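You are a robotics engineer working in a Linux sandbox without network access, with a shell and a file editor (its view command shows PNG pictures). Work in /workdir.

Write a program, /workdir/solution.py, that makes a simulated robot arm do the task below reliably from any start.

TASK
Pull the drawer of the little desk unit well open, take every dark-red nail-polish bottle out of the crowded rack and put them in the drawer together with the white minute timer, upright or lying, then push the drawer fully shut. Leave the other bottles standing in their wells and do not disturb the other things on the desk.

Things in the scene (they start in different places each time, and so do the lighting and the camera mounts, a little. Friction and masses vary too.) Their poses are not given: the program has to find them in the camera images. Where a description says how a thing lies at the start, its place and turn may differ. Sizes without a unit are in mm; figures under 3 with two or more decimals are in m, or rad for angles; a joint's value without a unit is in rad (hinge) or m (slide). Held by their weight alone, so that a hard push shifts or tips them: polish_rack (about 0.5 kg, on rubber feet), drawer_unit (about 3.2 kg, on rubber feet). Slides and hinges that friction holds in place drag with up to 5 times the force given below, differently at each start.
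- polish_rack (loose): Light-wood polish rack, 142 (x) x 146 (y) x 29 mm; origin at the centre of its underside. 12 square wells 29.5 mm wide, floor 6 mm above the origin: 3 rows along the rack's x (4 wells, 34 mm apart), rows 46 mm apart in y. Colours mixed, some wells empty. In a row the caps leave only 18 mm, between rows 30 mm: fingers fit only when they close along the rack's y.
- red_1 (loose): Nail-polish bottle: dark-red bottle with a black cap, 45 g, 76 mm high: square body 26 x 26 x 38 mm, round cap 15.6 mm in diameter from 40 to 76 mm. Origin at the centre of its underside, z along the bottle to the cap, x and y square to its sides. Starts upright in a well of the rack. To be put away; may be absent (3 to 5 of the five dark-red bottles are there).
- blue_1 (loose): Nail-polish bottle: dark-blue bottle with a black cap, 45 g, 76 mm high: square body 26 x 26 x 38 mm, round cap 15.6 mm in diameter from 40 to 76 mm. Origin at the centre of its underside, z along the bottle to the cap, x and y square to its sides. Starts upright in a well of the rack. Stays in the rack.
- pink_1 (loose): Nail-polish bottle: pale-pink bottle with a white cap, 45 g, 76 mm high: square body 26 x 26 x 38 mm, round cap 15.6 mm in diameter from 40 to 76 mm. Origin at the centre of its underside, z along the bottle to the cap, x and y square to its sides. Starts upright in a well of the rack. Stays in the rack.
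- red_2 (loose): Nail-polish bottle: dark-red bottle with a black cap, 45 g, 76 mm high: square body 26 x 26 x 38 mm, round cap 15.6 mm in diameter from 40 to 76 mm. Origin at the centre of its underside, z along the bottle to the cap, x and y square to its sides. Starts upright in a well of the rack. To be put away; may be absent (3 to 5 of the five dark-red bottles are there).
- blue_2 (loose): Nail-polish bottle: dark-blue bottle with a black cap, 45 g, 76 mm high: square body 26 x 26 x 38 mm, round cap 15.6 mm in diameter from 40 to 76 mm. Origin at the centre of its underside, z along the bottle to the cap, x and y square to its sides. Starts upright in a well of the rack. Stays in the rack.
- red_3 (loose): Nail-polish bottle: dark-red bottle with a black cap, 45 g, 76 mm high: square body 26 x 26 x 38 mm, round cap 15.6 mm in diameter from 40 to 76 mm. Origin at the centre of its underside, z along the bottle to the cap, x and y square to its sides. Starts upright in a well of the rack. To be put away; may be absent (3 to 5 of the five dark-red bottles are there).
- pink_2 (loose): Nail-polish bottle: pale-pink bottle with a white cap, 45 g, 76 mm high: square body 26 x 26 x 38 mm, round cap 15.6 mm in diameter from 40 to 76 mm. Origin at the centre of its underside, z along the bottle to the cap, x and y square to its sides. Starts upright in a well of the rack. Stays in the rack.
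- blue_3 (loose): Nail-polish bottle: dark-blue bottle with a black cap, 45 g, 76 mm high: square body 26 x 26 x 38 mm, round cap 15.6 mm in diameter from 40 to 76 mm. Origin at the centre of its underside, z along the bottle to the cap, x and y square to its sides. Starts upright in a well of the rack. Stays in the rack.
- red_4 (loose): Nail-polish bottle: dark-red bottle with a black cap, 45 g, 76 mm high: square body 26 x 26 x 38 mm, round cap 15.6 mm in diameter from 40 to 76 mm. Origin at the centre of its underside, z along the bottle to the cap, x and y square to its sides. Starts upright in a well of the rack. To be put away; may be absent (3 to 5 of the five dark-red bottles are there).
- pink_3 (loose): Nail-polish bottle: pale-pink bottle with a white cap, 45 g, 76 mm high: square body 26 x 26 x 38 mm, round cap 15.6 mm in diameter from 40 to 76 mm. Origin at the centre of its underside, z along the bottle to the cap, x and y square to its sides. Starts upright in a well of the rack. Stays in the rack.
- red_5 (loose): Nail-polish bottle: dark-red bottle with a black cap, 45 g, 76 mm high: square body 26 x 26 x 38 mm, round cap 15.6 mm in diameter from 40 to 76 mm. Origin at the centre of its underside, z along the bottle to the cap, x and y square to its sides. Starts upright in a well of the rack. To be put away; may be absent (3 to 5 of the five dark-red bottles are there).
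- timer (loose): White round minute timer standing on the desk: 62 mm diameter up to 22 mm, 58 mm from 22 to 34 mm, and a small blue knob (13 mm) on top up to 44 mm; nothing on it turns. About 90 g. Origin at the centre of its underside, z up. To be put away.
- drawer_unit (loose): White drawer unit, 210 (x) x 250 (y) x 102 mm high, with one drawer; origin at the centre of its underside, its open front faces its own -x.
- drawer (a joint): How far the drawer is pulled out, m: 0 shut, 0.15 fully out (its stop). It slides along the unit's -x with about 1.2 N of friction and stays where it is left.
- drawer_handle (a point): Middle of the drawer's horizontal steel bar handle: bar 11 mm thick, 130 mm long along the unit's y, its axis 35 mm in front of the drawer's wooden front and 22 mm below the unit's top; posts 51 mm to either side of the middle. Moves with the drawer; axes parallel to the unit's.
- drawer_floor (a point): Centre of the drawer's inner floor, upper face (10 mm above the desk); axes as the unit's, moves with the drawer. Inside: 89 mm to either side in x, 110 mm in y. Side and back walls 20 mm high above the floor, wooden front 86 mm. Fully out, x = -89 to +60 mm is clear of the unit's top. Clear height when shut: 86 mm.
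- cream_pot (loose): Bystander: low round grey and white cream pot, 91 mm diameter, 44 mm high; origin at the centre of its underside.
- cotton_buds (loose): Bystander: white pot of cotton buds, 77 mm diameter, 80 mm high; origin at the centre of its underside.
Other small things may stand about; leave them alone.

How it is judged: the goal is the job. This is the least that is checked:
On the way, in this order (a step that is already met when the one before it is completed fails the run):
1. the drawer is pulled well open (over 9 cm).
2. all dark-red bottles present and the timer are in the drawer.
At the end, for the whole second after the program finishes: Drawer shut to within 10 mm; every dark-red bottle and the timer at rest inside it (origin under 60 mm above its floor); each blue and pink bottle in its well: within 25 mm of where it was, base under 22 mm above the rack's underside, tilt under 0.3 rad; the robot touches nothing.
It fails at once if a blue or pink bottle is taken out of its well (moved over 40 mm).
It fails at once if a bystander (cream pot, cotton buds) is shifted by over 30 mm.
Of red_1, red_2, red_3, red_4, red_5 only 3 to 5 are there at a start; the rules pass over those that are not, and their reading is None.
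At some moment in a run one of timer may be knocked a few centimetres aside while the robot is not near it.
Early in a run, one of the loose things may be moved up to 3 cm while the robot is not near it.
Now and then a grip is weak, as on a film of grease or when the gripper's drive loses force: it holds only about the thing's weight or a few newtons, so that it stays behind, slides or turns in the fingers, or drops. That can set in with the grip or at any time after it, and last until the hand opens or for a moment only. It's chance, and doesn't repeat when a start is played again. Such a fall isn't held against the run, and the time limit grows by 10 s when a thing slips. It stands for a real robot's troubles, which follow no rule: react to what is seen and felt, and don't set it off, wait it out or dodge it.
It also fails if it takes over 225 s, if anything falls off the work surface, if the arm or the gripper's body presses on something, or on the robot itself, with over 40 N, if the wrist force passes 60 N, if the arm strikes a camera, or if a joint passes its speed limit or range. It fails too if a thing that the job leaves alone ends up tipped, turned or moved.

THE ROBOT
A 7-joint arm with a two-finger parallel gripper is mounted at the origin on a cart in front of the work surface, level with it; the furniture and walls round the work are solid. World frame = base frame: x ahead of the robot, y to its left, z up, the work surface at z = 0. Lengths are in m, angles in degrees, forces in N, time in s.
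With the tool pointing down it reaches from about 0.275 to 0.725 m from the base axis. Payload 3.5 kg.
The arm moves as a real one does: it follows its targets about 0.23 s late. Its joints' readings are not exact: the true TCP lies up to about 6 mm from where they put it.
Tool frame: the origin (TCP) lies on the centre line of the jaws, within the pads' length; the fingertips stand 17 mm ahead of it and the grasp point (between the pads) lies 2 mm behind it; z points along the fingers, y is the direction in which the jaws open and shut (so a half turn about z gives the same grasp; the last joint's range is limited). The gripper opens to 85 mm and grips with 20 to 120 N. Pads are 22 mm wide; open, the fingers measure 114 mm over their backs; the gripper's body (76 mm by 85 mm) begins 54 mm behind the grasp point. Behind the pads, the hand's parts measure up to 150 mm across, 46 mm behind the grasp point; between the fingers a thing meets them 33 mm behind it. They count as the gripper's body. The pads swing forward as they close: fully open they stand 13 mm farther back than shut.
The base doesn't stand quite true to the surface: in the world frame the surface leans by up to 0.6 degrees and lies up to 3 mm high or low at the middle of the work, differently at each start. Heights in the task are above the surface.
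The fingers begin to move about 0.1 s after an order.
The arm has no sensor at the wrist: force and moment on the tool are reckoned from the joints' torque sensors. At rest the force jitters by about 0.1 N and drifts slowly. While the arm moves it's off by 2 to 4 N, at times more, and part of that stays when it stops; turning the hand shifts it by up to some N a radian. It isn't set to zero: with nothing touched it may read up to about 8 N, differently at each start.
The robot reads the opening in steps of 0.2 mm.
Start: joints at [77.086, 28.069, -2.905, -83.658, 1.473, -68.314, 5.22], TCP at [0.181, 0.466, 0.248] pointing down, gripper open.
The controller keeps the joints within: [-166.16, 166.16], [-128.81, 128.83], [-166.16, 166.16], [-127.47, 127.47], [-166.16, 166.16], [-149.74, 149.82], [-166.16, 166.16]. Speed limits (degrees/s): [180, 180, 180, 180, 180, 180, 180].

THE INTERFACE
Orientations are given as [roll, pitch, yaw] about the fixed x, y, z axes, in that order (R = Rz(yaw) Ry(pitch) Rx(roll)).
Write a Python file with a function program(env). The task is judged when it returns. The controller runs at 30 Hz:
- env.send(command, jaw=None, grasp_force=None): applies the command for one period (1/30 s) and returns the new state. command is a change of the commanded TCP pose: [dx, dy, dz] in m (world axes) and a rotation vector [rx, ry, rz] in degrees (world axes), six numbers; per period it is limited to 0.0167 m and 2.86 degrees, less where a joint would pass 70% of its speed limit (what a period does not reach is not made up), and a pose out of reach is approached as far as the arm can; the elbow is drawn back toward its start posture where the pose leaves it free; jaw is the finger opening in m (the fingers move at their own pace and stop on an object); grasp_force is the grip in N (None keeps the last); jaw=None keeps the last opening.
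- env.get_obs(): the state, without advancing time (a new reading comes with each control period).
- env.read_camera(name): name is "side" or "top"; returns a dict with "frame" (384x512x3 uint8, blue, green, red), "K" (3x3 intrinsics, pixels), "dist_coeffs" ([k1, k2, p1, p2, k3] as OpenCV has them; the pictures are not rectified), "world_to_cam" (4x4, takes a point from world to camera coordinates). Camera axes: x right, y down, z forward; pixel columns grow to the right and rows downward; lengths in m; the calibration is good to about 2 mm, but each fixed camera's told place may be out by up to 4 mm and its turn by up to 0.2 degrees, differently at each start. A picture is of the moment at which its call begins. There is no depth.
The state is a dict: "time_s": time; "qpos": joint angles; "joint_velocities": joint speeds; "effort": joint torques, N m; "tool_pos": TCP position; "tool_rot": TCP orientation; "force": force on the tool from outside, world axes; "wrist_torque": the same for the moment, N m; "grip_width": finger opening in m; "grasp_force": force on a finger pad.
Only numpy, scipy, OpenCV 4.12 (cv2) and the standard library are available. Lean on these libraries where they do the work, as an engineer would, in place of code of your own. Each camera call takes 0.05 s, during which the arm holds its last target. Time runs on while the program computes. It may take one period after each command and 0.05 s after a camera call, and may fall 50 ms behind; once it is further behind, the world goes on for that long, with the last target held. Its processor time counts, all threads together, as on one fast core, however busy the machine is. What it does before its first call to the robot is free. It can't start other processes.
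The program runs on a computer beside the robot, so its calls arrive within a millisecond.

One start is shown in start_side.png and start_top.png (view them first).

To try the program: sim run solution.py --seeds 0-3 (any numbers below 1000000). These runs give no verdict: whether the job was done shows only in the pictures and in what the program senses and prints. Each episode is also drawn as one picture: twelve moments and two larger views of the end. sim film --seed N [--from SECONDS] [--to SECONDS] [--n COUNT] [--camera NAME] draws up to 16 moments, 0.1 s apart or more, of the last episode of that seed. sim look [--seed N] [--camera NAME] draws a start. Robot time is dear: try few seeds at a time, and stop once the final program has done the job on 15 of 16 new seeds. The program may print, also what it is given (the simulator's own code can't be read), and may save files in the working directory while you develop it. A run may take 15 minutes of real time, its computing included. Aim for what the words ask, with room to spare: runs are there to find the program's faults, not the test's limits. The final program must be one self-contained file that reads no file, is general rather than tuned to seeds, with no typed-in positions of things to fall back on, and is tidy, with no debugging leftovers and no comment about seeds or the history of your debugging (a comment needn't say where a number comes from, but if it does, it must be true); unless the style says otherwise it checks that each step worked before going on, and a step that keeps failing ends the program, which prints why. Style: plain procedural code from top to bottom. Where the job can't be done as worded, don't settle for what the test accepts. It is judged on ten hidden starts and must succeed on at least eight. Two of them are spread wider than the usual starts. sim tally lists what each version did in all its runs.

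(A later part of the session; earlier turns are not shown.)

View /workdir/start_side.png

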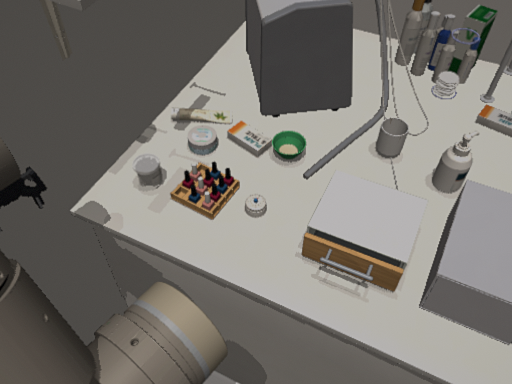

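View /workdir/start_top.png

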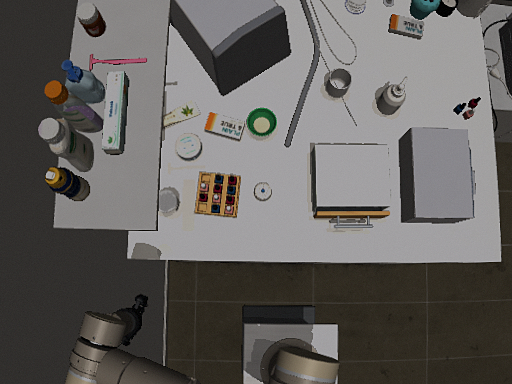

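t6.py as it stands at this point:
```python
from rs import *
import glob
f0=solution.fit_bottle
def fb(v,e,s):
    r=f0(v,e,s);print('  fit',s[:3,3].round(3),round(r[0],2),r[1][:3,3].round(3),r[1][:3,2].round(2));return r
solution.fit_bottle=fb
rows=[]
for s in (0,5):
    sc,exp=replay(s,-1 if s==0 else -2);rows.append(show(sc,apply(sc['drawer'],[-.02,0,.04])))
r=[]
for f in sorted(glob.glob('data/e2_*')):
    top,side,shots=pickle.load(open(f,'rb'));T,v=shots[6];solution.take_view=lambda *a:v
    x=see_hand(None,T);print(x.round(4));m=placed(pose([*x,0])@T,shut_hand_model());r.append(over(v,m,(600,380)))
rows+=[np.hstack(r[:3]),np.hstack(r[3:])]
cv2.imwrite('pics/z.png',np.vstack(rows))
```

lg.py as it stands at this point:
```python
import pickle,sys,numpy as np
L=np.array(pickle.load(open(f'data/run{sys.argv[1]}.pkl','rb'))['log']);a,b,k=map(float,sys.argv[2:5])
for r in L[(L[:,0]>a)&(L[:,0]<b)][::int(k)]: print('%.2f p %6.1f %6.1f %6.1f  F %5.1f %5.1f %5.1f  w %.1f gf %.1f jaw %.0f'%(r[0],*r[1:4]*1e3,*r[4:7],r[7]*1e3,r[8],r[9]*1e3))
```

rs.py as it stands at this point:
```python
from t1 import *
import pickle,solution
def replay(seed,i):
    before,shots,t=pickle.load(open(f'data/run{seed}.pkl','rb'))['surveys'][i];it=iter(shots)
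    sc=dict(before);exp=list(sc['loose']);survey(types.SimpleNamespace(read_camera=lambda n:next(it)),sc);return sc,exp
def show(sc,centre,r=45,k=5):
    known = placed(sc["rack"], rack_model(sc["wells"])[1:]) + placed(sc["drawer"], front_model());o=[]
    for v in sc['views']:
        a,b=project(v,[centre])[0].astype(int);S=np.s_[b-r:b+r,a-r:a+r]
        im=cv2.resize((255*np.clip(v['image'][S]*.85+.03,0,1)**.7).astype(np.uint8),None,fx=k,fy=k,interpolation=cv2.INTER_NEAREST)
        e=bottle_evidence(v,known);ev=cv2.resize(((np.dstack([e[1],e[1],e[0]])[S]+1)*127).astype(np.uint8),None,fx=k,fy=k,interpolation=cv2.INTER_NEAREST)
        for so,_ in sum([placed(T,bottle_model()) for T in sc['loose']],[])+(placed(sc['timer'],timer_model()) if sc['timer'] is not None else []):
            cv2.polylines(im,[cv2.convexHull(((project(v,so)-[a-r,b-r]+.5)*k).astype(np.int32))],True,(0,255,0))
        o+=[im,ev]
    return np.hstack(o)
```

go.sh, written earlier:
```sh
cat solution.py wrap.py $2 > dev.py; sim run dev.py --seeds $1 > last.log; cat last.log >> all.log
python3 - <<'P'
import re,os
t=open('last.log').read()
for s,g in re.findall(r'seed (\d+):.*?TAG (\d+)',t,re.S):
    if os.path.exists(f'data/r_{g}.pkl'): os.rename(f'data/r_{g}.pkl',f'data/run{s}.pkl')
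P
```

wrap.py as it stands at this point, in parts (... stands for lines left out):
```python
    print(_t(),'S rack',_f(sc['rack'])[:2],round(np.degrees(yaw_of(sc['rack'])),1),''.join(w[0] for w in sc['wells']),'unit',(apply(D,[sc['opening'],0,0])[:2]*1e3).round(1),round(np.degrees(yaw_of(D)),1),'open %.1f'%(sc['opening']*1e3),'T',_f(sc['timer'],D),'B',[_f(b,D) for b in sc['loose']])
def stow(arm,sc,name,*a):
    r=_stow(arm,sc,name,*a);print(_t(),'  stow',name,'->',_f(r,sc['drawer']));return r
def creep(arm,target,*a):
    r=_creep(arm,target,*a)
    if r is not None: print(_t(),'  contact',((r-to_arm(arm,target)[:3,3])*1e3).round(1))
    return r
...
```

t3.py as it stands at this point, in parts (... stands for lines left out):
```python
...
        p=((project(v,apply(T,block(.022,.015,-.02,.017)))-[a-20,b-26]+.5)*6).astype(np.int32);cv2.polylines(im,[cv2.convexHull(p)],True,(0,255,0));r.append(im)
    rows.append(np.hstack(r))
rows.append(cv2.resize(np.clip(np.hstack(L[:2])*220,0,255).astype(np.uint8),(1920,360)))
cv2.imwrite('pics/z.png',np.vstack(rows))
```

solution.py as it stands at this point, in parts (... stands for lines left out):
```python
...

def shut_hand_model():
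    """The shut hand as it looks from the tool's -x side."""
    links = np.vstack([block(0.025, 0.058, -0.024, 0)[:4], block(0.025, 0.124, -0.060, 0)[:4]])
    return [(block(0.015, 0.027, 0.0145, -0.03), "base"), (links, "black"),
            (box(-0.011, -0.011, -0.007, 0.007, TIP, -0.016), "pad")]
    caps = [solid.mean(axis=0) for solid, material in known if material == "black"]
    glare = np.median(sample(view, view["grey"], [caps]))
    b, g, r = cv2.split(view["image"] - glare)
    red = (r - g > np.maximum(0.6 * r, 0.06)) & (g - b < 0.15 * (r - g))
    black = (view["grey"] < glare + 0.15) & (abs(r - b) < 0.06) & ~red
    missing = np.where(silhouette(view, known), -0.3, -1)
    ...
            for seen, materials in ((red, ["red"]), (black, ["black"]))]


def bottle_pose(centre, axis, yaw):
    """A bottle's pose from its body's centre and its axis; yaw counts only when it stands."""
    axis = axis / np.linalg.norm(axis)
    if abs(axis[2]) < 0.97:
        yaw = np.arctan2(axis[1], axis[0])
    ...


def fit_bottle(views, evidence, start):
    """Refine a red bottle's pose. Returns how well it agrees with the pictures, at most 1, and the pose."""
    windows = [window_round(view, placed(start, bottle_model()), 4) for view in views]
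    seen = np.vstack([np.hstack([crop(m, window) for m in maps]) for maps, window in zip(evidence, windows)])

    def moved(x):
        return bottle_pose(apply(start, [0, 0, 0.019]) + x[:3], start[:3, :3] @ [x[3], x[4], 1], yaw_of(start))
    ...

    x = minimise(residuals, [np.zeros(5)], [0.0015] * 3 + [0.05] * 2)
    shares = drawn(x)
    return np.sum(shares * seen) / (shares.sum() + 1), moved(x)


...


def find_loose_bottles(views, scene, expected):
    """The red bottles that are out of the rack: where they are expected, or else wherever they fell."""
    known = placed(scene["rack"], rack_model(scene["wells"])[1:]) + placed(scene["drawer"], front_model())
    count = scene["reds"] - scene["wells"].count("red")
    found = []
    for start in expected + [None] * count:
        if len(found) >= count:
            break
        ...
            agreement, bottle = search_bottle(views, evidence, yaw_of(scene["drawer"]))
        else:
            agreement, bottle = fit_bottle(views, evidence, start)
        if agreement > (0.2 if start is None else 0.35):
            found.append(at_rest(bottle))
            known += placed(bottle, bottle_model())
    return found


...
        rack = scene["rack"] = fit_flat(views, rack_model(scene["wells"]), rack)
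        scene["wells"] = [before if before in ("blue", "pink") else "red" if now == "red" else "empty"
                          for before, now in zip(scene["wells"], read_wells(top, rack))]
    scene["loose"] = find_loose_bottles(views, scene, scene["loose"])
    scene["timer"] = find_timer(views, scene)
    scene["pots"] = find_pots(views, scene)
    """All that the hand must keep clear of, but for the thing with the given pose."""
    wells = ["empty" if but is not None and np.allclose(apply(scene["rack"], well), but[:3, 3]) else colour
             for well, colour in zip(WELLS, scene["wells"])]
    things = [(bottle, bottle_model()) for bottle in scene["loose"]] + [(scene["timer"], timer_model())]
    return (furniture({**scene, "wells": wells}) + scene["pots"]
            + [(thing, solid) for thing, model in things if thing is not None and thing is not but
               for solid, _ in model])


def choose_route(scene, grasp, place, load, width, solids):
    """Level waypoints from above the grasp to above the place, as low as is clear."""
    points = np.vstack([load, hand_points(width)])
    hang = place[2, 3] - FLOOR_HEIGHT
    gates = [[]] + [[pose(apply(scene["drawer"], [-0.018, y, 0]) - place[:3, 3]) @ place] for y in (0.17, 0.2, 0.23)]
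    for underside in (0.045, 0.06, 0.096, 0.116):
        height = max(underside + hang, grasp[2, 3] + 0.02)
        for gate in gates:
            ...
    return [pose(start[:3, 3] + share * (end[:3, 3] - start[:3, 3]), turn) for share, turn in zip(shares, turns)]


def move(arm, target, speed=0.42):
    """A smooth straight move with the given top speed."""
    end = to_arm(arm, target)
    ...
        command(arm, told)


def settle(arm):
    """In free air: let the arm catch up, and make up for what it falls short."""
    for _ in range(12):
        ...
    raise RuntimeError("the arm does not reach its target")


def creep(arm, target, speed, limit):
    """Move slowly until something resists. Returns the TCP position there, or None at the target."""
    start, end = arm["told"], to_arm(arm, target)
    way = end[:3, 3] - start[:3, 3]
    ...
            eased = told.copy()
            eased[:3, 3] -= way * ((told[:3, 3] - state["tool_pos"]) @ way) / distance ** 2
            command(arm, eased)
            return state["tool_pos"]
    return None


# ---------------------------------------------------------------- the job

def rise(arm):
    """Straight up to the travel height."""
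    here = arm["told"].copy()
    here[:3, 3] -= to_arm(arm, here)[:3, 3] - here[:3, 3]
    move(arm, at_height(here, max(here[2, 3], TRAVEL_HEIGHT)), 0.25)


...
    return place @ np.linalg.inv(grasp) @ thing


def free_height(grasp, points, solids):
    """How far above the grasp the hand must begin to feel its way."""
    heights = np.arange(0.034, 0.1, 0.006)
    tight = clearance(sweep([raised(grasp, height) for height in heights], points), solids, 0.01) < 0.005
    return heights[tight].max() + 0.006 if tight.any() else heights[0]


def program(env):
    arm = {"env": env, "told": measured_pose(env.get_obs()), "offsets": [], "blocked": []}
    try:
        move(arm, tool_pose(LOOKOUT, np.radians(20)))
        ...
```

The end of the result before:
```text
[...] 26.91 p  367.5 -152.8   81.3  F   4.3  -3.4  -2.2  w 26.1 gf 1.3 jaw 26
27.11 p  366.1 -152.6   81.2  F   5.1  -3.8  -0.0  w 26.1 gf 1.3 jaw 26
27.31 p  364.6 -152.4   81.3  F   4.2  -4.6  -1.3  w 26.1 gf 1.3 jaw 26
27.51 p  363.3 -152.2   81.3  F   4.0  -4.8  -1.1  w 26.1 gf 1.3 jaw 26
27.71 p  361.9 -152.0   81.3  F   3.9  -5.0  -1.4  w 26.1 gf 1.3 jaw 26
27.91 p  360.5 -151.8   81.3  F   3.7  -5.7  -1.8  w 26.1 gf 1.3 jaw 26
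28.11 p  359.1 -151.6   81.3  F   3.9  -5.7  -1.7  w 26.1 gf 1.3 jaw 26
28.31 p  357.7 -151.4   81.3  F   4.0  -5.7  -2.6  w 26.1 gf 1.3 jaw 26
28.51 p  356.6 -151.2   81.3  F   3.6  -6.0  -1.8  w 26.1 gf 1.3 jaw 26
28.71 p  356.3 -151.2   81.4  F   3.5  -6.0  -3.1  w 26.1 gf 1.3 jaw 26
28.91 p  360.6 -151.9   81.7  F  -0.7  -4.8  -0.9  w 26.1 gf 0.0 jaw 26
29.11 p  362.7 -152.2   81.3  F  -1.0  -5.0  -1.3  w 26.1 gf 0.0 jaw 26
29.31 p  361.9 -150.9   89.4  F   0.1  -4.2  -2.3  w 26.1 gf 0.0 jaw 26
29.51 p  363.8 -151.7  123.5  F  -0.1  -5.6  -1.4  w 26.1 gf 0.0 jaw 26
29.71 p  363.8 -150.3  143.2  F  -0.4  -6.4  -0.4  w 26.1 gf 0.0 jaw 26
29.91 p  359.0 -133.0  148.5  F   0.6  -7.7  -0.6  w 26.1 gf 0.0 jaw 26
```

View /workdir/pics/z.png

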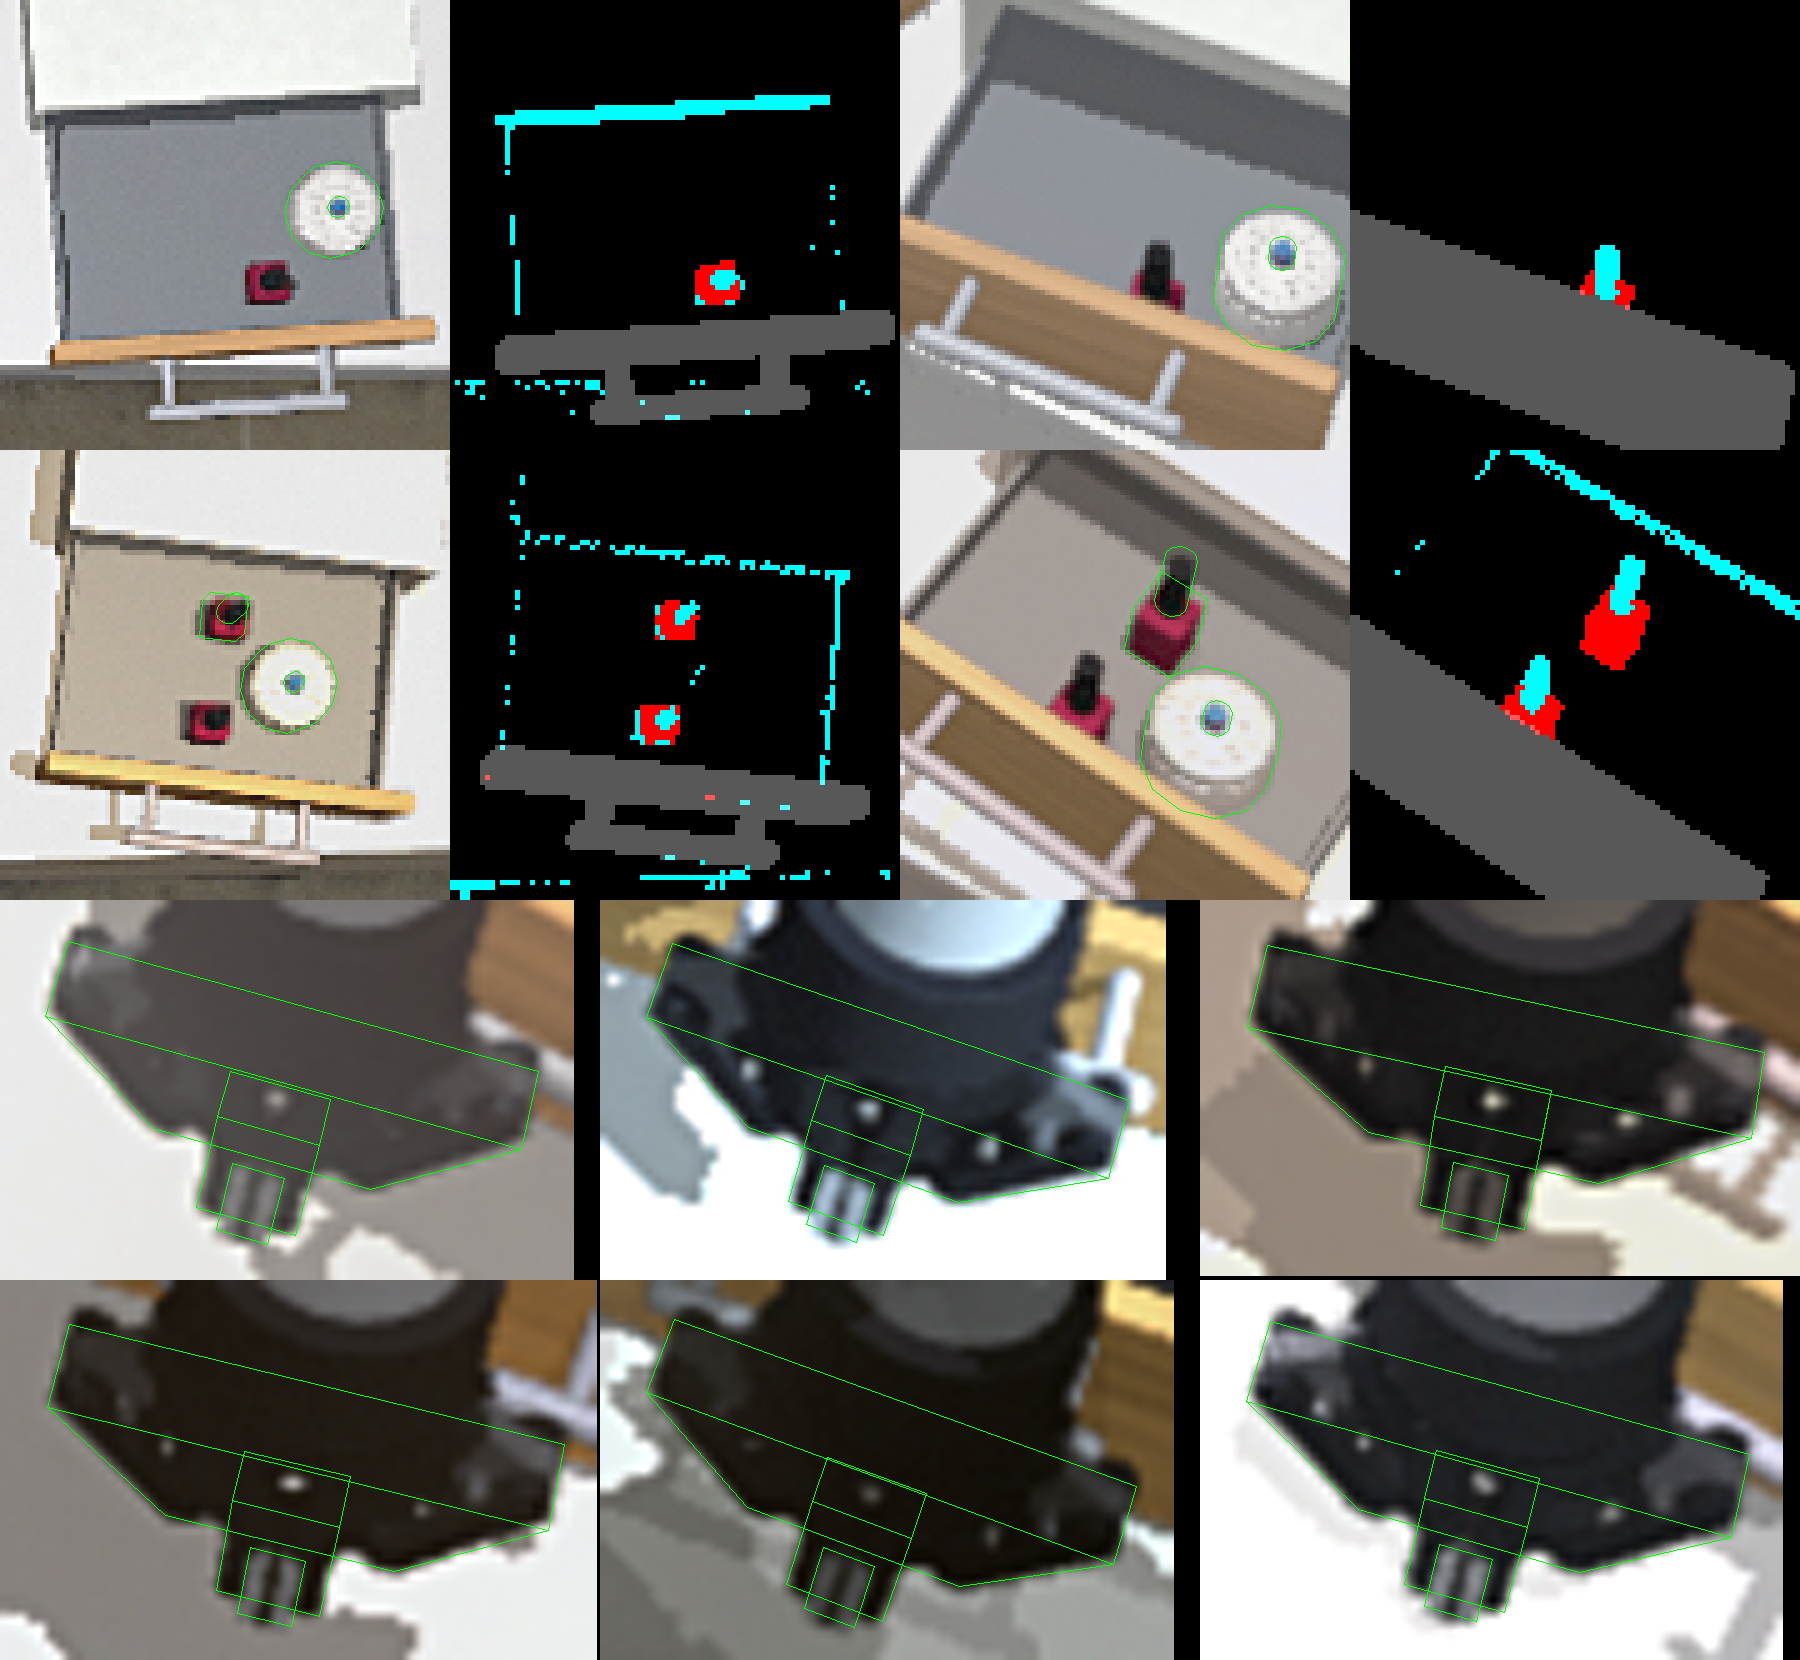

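```bash
cd /workdir; export OPENBLAS_NUM_THREADS=1; cat > ed.py <<'E'
s=open('solution.py').read()
def rep(a,b):
    global s
    assert s.count(a)==1,(s.count(a),a);s=s.replace(a,b)
def span(a,b,t):
    global s
    i=s.index(a);j=s.index(b,i);s=s[:i]+t+s[j:]
def save(): open('solution.py','w').write(s)
E
python3 - <<'E'
from ed import *
span("    links = np.vstack","\n\n# ----",'''    links = np.vstack([block(0.025, 0.058, -0.029, 0)[:4], block(0.025, 0.124, -0.065, 0)[:4]])
    return [(block(0.015, 0.027, 0.01, -0.035), "base"), (links, "black"),
            (box(-0.009, -0.009, -0.007, 0.007, 0.0145, -0.0185), "pad")]
''')
span("    red = (r - g > np.maximum","\n\ndef bottle_pose",'''    red = (r - g > np.maximum(0.45 * r, 0.06)) & (g - b < 0.2 * (r - g))
    black = (view["grey"] < glare + 0.18) & (abs(r - b) < 0.07) & ~red
    missing = np.where(silhouette(view, known), -0.2, -1)
    return [np.where(seen, ~silhouette(view, known, materials), missing).astype(np.float32)
            for seen, materials in ((red, ["red", "pink"]), (black, ["black"]))]
''')
rep("    return np.sum(shares * seen) / (shares.sum() + 1), moved(x)","    return np.sum(shares * hits) / (np.sum(shares * np.maximum(2 * hits - seen, 0.3)) + 1), moved(x)")
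rep('''    seen = np.vstack([np.hstack([crop(m, window) for m in maps]) for maps, window in zip(evidence, windows)])
''','''    seen = np.vstack([crop(np.dstack(maps), window) for maps, window in zip(evidence, windows)])
    hits = np.vstack([crop(np.dstack(maps) > 0, window) for maps, window in zip(evidence, windows)])
''')
rep("Returns how well it agrees with the pictures, at most 1, and the pose.","Returns the share of its visible part that has the right colour, and the pose.")
rep('''        if agreement > (0.2 if start is None else 0.35):
            found.append(at_rest(bottle))
            known += placed(bottle, bottle_model())
    return found''','''        if agreement > (0.4 if start is None else 0.52):
            found.append(at_rest(bottle))
            known += placed(bottle, bottle_model())
        elif bottle is not None:
            doubtful.append(bottle)
    return found, doubtful if len(found) < count else []''')
rep("    found = []\n","    found, doubtful = [], []\n")
rep('''or else wherever they fell."""''','''or else wherever they fell.
    Returns their poses and, if some are missing, the poses of the fits that were too poor to trust."""''')
rep('scene["loose"] = find_loose','scene["loose"], scene["doubtful"] = find_loose')
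rep('''    things = [(bottle, bottle_model()) for bottle in scene["loose"]] + [(scene["timer"], timer_model())]
''','''    things = [(bottle, bottle_model()) for bottle in scene["loose"] + scene["doubtful"]]
    things.append((scene["timer"], timer_model()))
''')
rep('''as low as is clear."""
    points = np.vstack([load, hand_points(width)])''','''as low as is clear even if the load sags."""
    points = np.vstack([load, load + (0, 0, 0.012), hand_points(width)])''')
rep("(0.045, 0.06, 0.096, 0.116)","(0.055, 0.07, 0.107, 0.127)")
span("def move(arm","def settle",'''def target_now(arm):
    """The pose last commanded, in desk coordinates."""
    return pose(arm["told"][:3, 3] - to_arm(arm, arm["told"])[:3, 3]) @ arm["told"]


def move(arm, target, speed=0.42, until=None):
    """A smooth straight move with the given top speed. False if a bump or until(state) ends it early."""
    end = to_arm(arm, target)
    distance, angle = np.linalg.norm(difference(end, arm["told"]).reshape(2, 3), axis=1)
    steps = int(max(np.pi / 2 * distance / speed, angle / 45, np.sqrt(4 * distance), 0.15) / PERIOD) + 1
    resting = arm["env"].get_obs()["force"]
    for told in between(arm["told"], end, np.sin(np.linspace(0, np.pi / 2, steps + 1)[1:]) ** 2):
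        state = command(arm, told)
        if min(np.linalg.norm(state["force"] - free) for free in (resting, arm["idle force"])) > 18:
            print("The hand bumped into something.")
            for eased in between(told, measured_pose(state), np.linspace(0.25, 1, 4)):
                command(arm, eased)
            return False
        if until is not None and until(state):
            return False
    return True


''')
rep('''def creep(arm, target, speed, limit):
    """Move slowly until something resists. Returns the TCP position there, or None at the target."""''','''def creep(arm, target, speed, limit, until=None):
    """Move slowly, or until(state). If something resists, stop and return the TCP position; otherwise None."""''')
rep('''            return state["tool_pos"]
''','''            return state["tool_pos"]
        if until is not None and until(state):
            break
''')
span("    here = arm[\"told\"].copy()","    move(arm, at_height(here","    here = target_now(arm)\n")
span("def stow(","def free_height",'''def is_weak(state):
    return state["grasp_force"] < 0.7 * GRIP_FORCE


def is_empty(state):
    return state["grip_width"] < 0.008


def close_hand(arm):
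    """Grip, giving way to the thing so that what it stands in is not dragged along."""
    resting = arm["env"].get_obs()["force"]
    set_jaw(arm, 0)
    for _ in range(18):
        push = arm["env"].get_obs()["force"] - resting
        state = command(arm, pose(np.clip(push - np.clip(push, -2, 2), -8, 8) * 0.00003) @ arm["told"])
    return state


def let_go(arm, opening):
    set_jaw(arm, opening)
    wait(arm, 0.5)


def pick_up(arm, name, width, opening, height):
    """Grip and lift to the given height. On a weak grip, set the thing back and grip afresh."""
    env = arm["env"]
    for _ in range(TRIES):
        held = close_hand(arm)["grip_width"]
        if held < 0.6 * width:
            print(f"Missed the {name}.")
            break
        grasp = target_now(arm)
        if creep(arm, raised(grasp, 0.026), 0.05, 12, until=is_weak) is not None:
            print(f"The {name} is stuck.")
            break
        lifted = not is_weak(env.get_obs()) and move(arm, at_height(grasp, height), 0.2, until=is_weak)
        state = env.get_obs()
        if lifted and not is_empty(state):
            return True
        creep(arm, grasp, 0.03, 7, until=is_empty)
        if abs(env.get_obs()["grip_width"] - held) > 0.004:
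            print(f"The {name} slipped out of the fingers.")
            break
        print(f"The grip on the {name} is weak.")
        let_go(arm, opening)
        if np.linalg.norm(difference(grasp, target_now(arm))[:3]) > 0.004:
            return False
    let_go(arm, opening)
    return False


def stow(arm, scene, name, thing, model, grips):
    """Take one thing to the drawer. Returns the pose in which it was set down, or None."""
    env = arm["env"]
    solids = obstacles(scene, but=thing)
    grasp, width, opening = choose_grip(grips, solids, arm["blocked"])
    load = load_points(thing, model, grasp)
    place = choose_place(scene, grasp, load, width + 0.014, solids)
    route = choose_route(scene, grasp, place, load, width, solids)

    set_jaw(arm, opening)
    if not (move(arm, at_height(grasp, max(TRAVEL_HEIGHT, grasp[2, 3] + 0.06)))
            and (name != "timer" or timer_stayed(env, scene))
            and move(arm, raised(grasp, free_height(grasp, hand_points(opening), solids)), 0.2)):
        return None
    settle(arm)
    if creep(arm, grasp, 0.025, 8) is not None:
        print(f"The way down to the {name} is blocked.")
        arm["blocked"].append(grasp)
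        return None
    if not pick_up(arm, name, width, opening, route[0][2, 3]):
        return None

    held = env.get_obs()["grip_width"]
    if (all(move(arm, waypoint, 0.25, until=is_empty) for waypoint in route[1:])
            and move(arm, raised(place, 0.025), 0.1, until=is_empty)):
        settle(arm)
        creep(arm, raised(place, -0.001), 0.016, 6, until=is_empty)
    dropped = is_empty(env.get_obs())
    if dropped:
        print(f"The {name} fell on the way.")
        return None
    let_go(arm, held + 0.014)
    return place @ np.linalg.inv(grasp) @ thing


def timer_stayed(env, scene):
    """Whether the side camera still shows the knob where it did at the survey."""
    knob = [[apply(scene["timer"], [0, 0, KNOB_HEIGHT])]]
    before, now = (sample(view, cv2.GaussianBlur(view["blue"] / (view["grey"].clip(0) + 0.2), (0, 0), 2), knob)[0, 0]
                   for view in (scene["views"][1], take_view(env, "side")))
    if now < 0.2 * before and not scene.pop("timer doubted", False):
        print("The timer has moved.")
        scene["timer doubted"] = True
        return False
    return True


''')
rep('''    arm = {"env": env, "told": measured_pose(env.get_obs()), "offsets": [], "blocked": []}''','''    state = env.get_obs()
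    arm = {"env": env, "told": measured_pose(state), "idle force": state["force"], "offsets": [], "blocked": []}''')
rep("np.arange(0.034, 0.1, 0.006)","np.arange(0.036, 0.1, 0.006)")
save()
E
sed -i 's/def creep(arm,target,\*a):/def creep(arm,target,*a,**k):/; s/_creep(arm,target,\*a)/_creep(arm,target,*a,**k)/' wrap.py
python3 t6.py; sh go.sh 0,5,20; cat last.log
```

```text
  fit [ 0.411 -0.081  0.01 ] 0.5 [ 0.413 -0.08   0.008] [-0.05 -0.01  1.  ]
  fit [ 0.409 -0.082  0.009] 0.51 [ 0.412 -0.081  0.006] [-0.05 -0.    1.  ]
  fit [ 0.519 -0.164  0.01 ] 0.64 [ 0.519 -0.165  0.013] [-0.05 -0.01  1.  ]
  fit [ 0.448 -0.149  0.01 ] 0.51 [ 0.448 -0.149  0.013] [-0.03  0.01  1.  ]
  fit [ 0.444 -0.149  0.009] 0.52 [ 0.449 -0.148  0.01 ] [-0.04 -0.01  1.  ]
[0.0025 0.0059]
[0.0023 0.0018]
[-0.0018  0.0045]
[-0.0035  0.0087]
[-0.0031  0.0039]
[-0.004   0.0037]
seed 0: ran (111.67 s, 4.21 s of it while the program computed)
  peaks (forces smoothed over 0.04 s; joint_speed as a share of its limit): {'wrist_N': 30.11, 'joint_speed': 0.69}
  printed:
    TAG 1799216922006256901
    2.9 S rack [540.3, 202.3] -19.7 brrprpbbepee unit [611.5 -43.8] 3.5 open 10.5 T [85.5, 224.5, 0.0] B []
    7.2   contact [-0.5 -0.1 17.6]
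    9.6   cal [ 0.39  -0.072] [ 5.3 -5.6  2.6]
    13.5   contact [-0.3 -0.6 16.1]
    15.9   cal [0.402 0.12 ] [ 5.3 -4.7  3.7]
    18.2 S rack [540.3, 202.3] -19.7 brrprpbbepee unit [611.5 -43.8] 3.5 open 10.5 T [85.3, 224.5, 0.0] B []
    31.6 S rack [540.3, 202.4] -19.6 brrprpbbepee unit [611.7 -44.1] 3.6 open 145.5 T [220.5, 224.8, 0.0] B []
    The grip on the timer is weak.
    46.5   contact [ 0.2 -0.   1.1]
    47.1   stow timer -> [-18.0, -42.0, 10.0]
    50.6 S rack [540.3, 202.3] -19.7 brrprpbbepee unit [611.7 -44.3] 3.6 open 145.5 T [-7.7, -73.9, 10.0] B []
    61.5   stow bottle -> [-54.0, -30.0, 10.0]
    64.8 S rack [540.2, 201.8] -19.5 berprpbbepee unit [611.8 -44.2] 3.6 open 145.5 T [-7.8, -74.0, 10.0] B [[-53.1, -29.7, 10.0]]
    75.9   stow bottle -> [-12.0, -12.0, 10.0]
    79.2 S rack [540.0, 201.8] -19.4 beeprpbbepee unit [611.8 -44.2] 3.6 open 145.5 T [-7.7, -74.0, 10.0] B [[-52.3, -29.1, 10.0], [-11.3, -11.6, 10.0]]
    The grip on the bottle is weak.
    92.3   stow bottle -> [-42.0, 30.0, 10.0]
    95.4 S rack [539.6, 200.9] -19.3 beepepbbepee unit [611.9 -44.2] 3.6 open 145.5 T [-6.5, -74.3, 5.0] B [[-52.1, -28.5, 10.0], [-10.6, -11.3, 10.0], [-41.3, 30.4, 10.0]]
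    106.4   contact [-2.9 -0.1 -0.3]
    110.4 S rack [539.4, 200.8] -19.2 beepepbbepee unit [611.9 -43.5] 3.6 open 1.0 T None B []
    Done: 3 bottles and the timer are in the shut drawer.
seed 5: ran (122.77 s, 4.38 s of it while the program computed)
  peaks (forces smoothed over 0.04 s; joint_speed as a share of its limit): {'wrist_N': 25.35, 'joint_speed': 0.69}
  printed:
    TAG 1799216922145572772
    2.7 S rack [471.3, 278.0] -8.9 bepbrrbeppre unit [ 640.8 -187.2] -8.0 open 19.5 T [27.9, 315.0, 0.0] B []
    7.8   contact [-0.5 -0.1 12.8]
    10.2   cal [ 0.402 -0.156] [ 2.9 -3.8 -2.2]
    14.2   contact [-0.2 -0.3 17.6]
    16.6   cal [0.45  0.132] [ 2.9 -3.5  0.4]
    18.8 S rack [471.3, 278.0] -8.8 bepbrrbeppre unit [ 640.8 -187.3] -8.0 open 19.5 T None B []
    32.4 S rack [471.3, 278.0] -8.8 bepbrrbeppre unit [ 640.9 -188.3] -8.2 open 146.0 T [221.7, 307.8, 0.0] B []
    46.1   stow timer -> [-18.0, -42.0, 10.0]
    50.2 S rack [471.3, 278.0] -8.9 bepbrrbeppre unit [ 640.9 -188.4] -8.2 open 146.0 T [-16.4, -41.8, 5.0] B []
    54.7   contact [ -1.1  -0.5 -23.8]
    The bottle is stuck.
    55.3   stow bottle -> None
    57.7 S rack [470.9, 276.9] -8.7 bepbrrbeppre unit [ 641.  -188.2] -8.1 open 146.0 T [-16.5, -41.8, 5.0] B []
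    70.1   stow bottle -> [-18.0, 18.0, 10.0]
    73.7 S rack [470.8, 276.2] -8.3 bepberbeppre unit [ 640.9 -188.5] -8.2 open 146.0 T [-16.4, -41.8, 5.0] B [[-18.2, 18.2, 10.0]]
    86.3   stow bottle -> [24.0, 12.0, 10.0]
    90.1 S rack [470.8, 276.1] -8.3 bepbeebeppre unit [ 640.9 -188.4] -8.2 open 146.0 T [-16.3, -41.7, 5.0] B [[-17.5, 17.9, 10.0], [24.9, 13.1, 10.0]]
    102.7   stow bottle -> [-54.0, 54.0, 10.0]
    106.3 S rack [470.5, 275.7] -8.3 bepbeebeppee unit [ 640.9 -188.5] -8.2 open 146.0 T [-16.4, -41.7, 5.0] B [[-18.3, 17.6, 10.0], [23.5, 12.8, 10.0], [-54.1, 55.8, 0.0]]
    117.3   contact [-3.5  0.2 -0.3]
    121.5 S rack [470.5, 275.6] -8.3 bepbeebeppee unit [ 641.4 -187.8] -8.1 open 1.5 T None B []
    Done: 3 bottles and the timer are in the shut drawer.
seed 20: ran (134.71 s, 5.88 s of it while the program computed)
  peaks (forces smoothed over 0.04 s; joint_speed as a share of its limit): {'wrist_N': 28.36, 'joint_speed': 0.7}
  printed:
    TAG 1799216922081666081
    3.2 S rack [470.9, 257.9] 1.5 pbrrbbrpepre unit [ 648.  -192.6] 8.9 open 7.0 T [61.6, 309.0, 0.0] B []
    8.1   contact [-0.4 -0.1 18.5]
    10.5   cal [ 0.426 -0.24 ] [-4.6 -2.1  3.5]
    15.2   contact [ 0.9  0.5 12.4]
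    17.7   cal [0.402 0.108] [0.8 0.1 0.9]
    19.9 S rack [470.9, 257.9] 1.5 pbrrbbrpepre unit [ 628.8 -202. ] 8.9 open 7.0 T [81.7, 315.2, 0.0] B []
    34.9 S rack [470.8, 257.9] 1.5 pbrrbbrpepre unit [ 629.5 -201.1] 8.8 open 144.0 T [217.4, 314.6, 0.0] B []
    47.4   contact [-0.5  0.2  0.3]
    47.9   stow timer -> [-18.0, -42.0, 10.0]
    52.4 S rack [470.8, 257.9] 1.5 pbrrbbrpepre unit [ 629.5 -201.1] 8.8 open 144.0 T [-16.8, -41.6, 10.0] B []
    63.6   contact [-0.5 -0.4  0.3]
    64.2   stow bottle -> [-18.0, 18.0, 10.0]
    68.1 S rack [470.8, 257.8] 1.5 pberbbrpepre unit [ 629.5 -201.2] 8.8 open 144.0 T [-16.8, -41.5, 10.0] B [[-15.6, 17.6, 10.0]]
    79.5   stow bottle -> [-54.0, 54.0, 10.0]
    83.4 S rack [470.8, 257.7] 1.4 pbeebbrpepre unit [ 629.6 -201.6] 8.7 open 144.0 T [-16.8, -41.3, 10.0] B [[-15.2, 17.7, 10.0], [-50.9, 55.9, 10.0]]
    94.6   contact [-0.1  0.3  0.7]
    95.2   stow bottle -> [18.0, 60.0, 10.0]
    99.1 S rack [470.6, 257.6] 1.4 pbeebbepepre unit [ 629.6 -201.5] 8.8 open 144.0 T [-16.9, -41.4, 10.0] B [[-14.6, 17.7, 10.0], [20.4, 60.7, 10.0], [-51.5, 55.6, 10.0]]
    112.1   contact [ 0.  -0.   1.3]
    112.7   stow bottle -> [24.0, 6.0, 10.0]
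    116.8 S rack [470.2, 257.0] 1.3 pbeebbepepee unit [ 629.6 -201.5] 8.7 open 144.0 T [-16.9, -41.4, 10.0] B [[-16.9, 17.7, 10.0], [21.6, 60.5, 10.0], [29.9, 6.4, 10.0], [-51.5, 55.6, 10.0]]
    133.4 S rack [470.2, 257.0] 1.3 pbeebbepepee unit [ 629.6 -201.8] 8.9 open 0.5 T [174.2, 524.0, 5.0] B []
    Done: 4 bottles and the timer are in the shut drawer.
seed 0 drawn, picture: /workdir/pics/film_41_0.png
seed 5 drawn, picture: /workdir/pics/film_41_5.png
seed 20 drawn, picture: /workdir/pics/film_41_20.png
3 run
```

View /workdir/pics/film_41_20.png

```bash
cd /workdir; export OPENBLAS_NUM_THREADS=1; python3 lg.py 5 53.6 55 2; cat > pk.py <<'E'
import pickle,sys,numpy as np
from scipy.signal import find_peaks
for s in sys.argv[1:]:
    L=np.array(pickle.load(open(f'data/run{s}.pkl','rb'))['log']);F=L[:,4:7]-np.median(L[:,4:7],0)
    print(s,[(round(float(L[i,0]),1),F[i].round().astype(int).tolist()) for i in find_peaks(np.linalg.norm(F,axis=1),height=12,distance=45)[0]])
E
python3 pk.py 0 5 20; cat > t7.py <<'E'
from rs import *
sc,_=replay(5,1);sc2,_=replay(5,0);sc3,_=replay(20,-1)
cv2.imwrite('pics/z.png',np.vstack([show(sc,sc2['timer'][:3,3]),show(sc2,sc2['timer'][:3,3]),show(sc3,sc3['timer'][:3,3])]))
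E
python3 t7.py
```

View /workdir/pics/z.png

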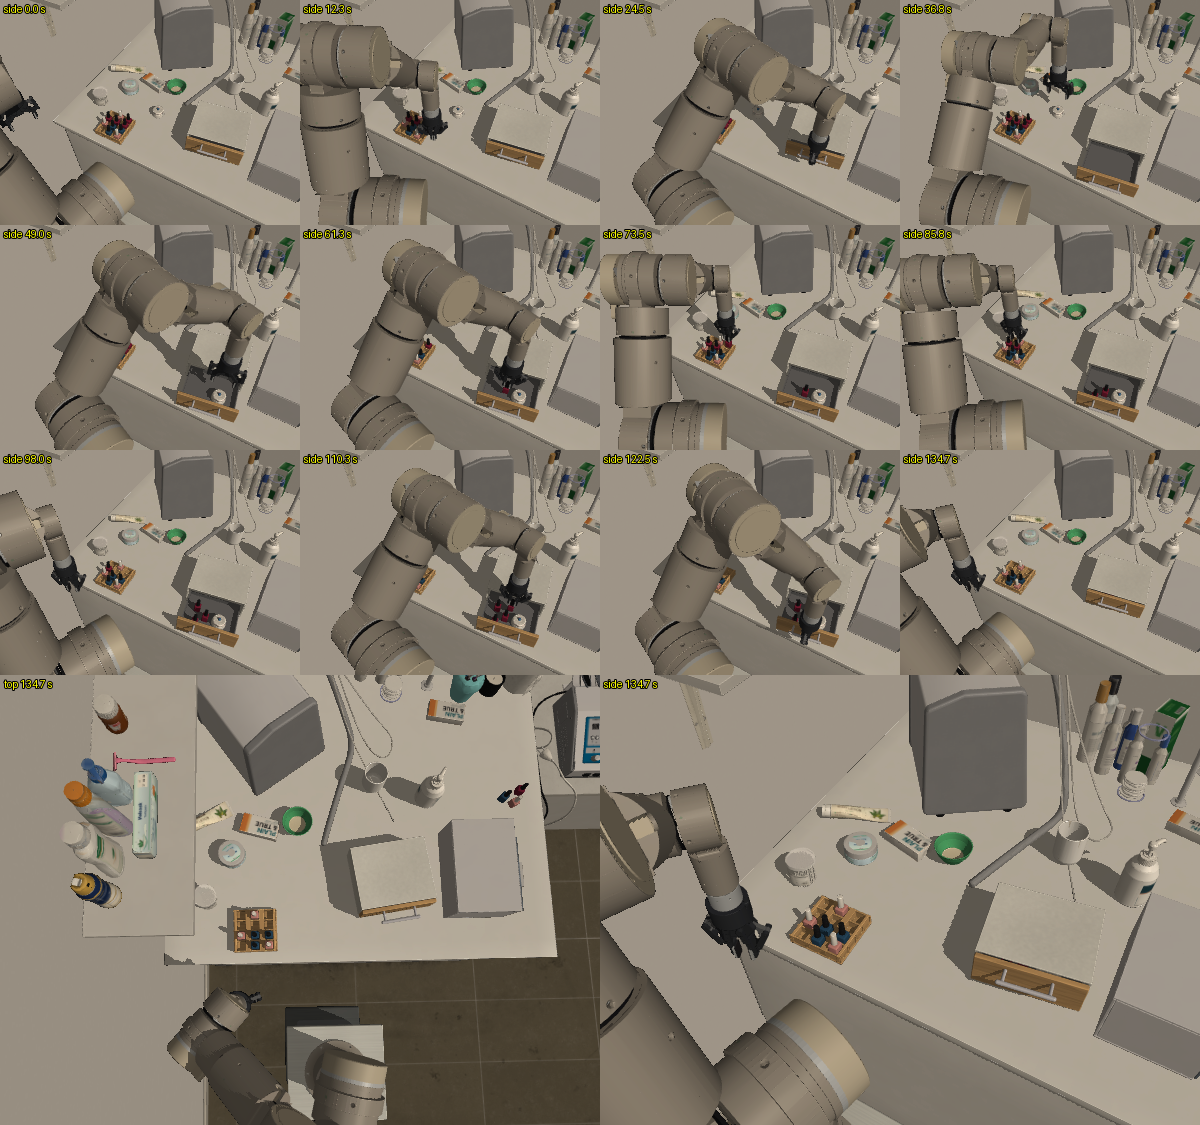

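```text
53.61 p  423.8  281.8   71.7  F   4.5  -6.0   1.6  w 32.0 gf 0.0 jaw 32
53.67 p  423.7  281.7   70.5  F   4.4  -6.0   1.6  w 32.0 gf 0.0 jaw 32
53.74 p  423.8  281.7   69.9  F   4.6  -6.2   1.7  w 32.0 gf 0.0 jaw 32
53.81 p  423.9  281.8   69.7  F   4.7  -6.3   2.1  w 32.0 gf 0.0 jaw 0
53.88 p  423.9  281.8   69.6  F   4.3  -6.2   2.3  w 32.0 gf 0.0 jaw 0
53.94 p  423.9  281.8   69.5  F   4.4  -6.3   2.2  w 23.6 gf 0.0 jaw 0
54.01 p  424.0  282.0   69.4  F   4.3  -4.2   4.8  w 14.4 gf 41.5 jaw 0
54.08 p  424.0  282.1   69.4  F   4.0  -5.8   4.1  w 14.3 gf 38.9 jaw 0
54.14 p  424.1  282.0   69.4  F   3.9  -5.4   4.9  w 14.3 gf 39.0 jaw 0
54.21 p  424.1  282.0   69.4  F   3.9  -5.2   6.6  w 14.3 gf 39.2 jaw 0
54.27 p  424.1  282.0   69.4  F   3.7  -5.0   7.9  w 14.3 gf 39.5 jaw 0
54.34 p  424.1  282.0   69.4  F   3.6  -4.9   9.2  w 14.3 gf 39.6 jaw 0
54.41 p  424.1  282.0   69.3  F   3.3  -4.8  10.1  w 14.3 gf 39.7 jaw 0
54.48 p  424.1  282.0   69.3  F   3.1  -4.8  10.8  w 14.3 gf 39.8 jaw 0
54.54 p  424.1  282.0   69.4  F   3.2  -5.0   9.0  w 14.3 gf 39.7 jaw 0
54.61 p  423.7  282.0   69.8  F   4.9  -3.8   0.5  w 14.3 gf 38.9 jaw 0
54.67 p  423.0  282.0   71.8  F   5.0  -2.9  -1.6  w 14.3 gf 39.0 jaw 0
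54.74 p  422.5  281.4   74.7  F   5.2  -3.1  -2.8  w 14.3 gf 39.0 jaw 0
54.81 p  422.8  281.2   78.1  F   4.5  -4.2  -1.4  w 14.3 gf 39.0 jaw 32
54.88 p  423.5  281.3   78.6  F   4.6  -4.9  -0.6  w 17.9 gf 0.0 jaw 32
54.94 p  424.1  281.3   77.0  F   3.5  -5.6  -1.6  w 27.6 gf 0.0 jaw 32
0 [(7.3, [-5, 7, 31]), (13.6, [-9, 5, 29]), (28.8, [-10, 6, -2]), (46.6, [-2, 1, 12]), (97.4, [-12, 6, 1]), (100.6, [-15, 5, 4]), (102.8, [-14, 6, 3]), (104.3, [-12, 7, 0]), (106.5, [-21, 9, 8])]
5 [(7.9, [-4, 5, 25]), (14.3, [-6, 2, 24]), (38.0, [-8, 3, 36]), (117.4, [-17, 7, 7])]
20 [(8.2, [-2, 6, 23]), (15.3, [-8, 5, 30]), (112.2, [-1, 3, 13]), (123.8, [-16, -2, 7]), (125.3, [-15, -2, 6]), (127.3, [-15, -4, 3]), (128.8, [-17, -4, 5])]
```

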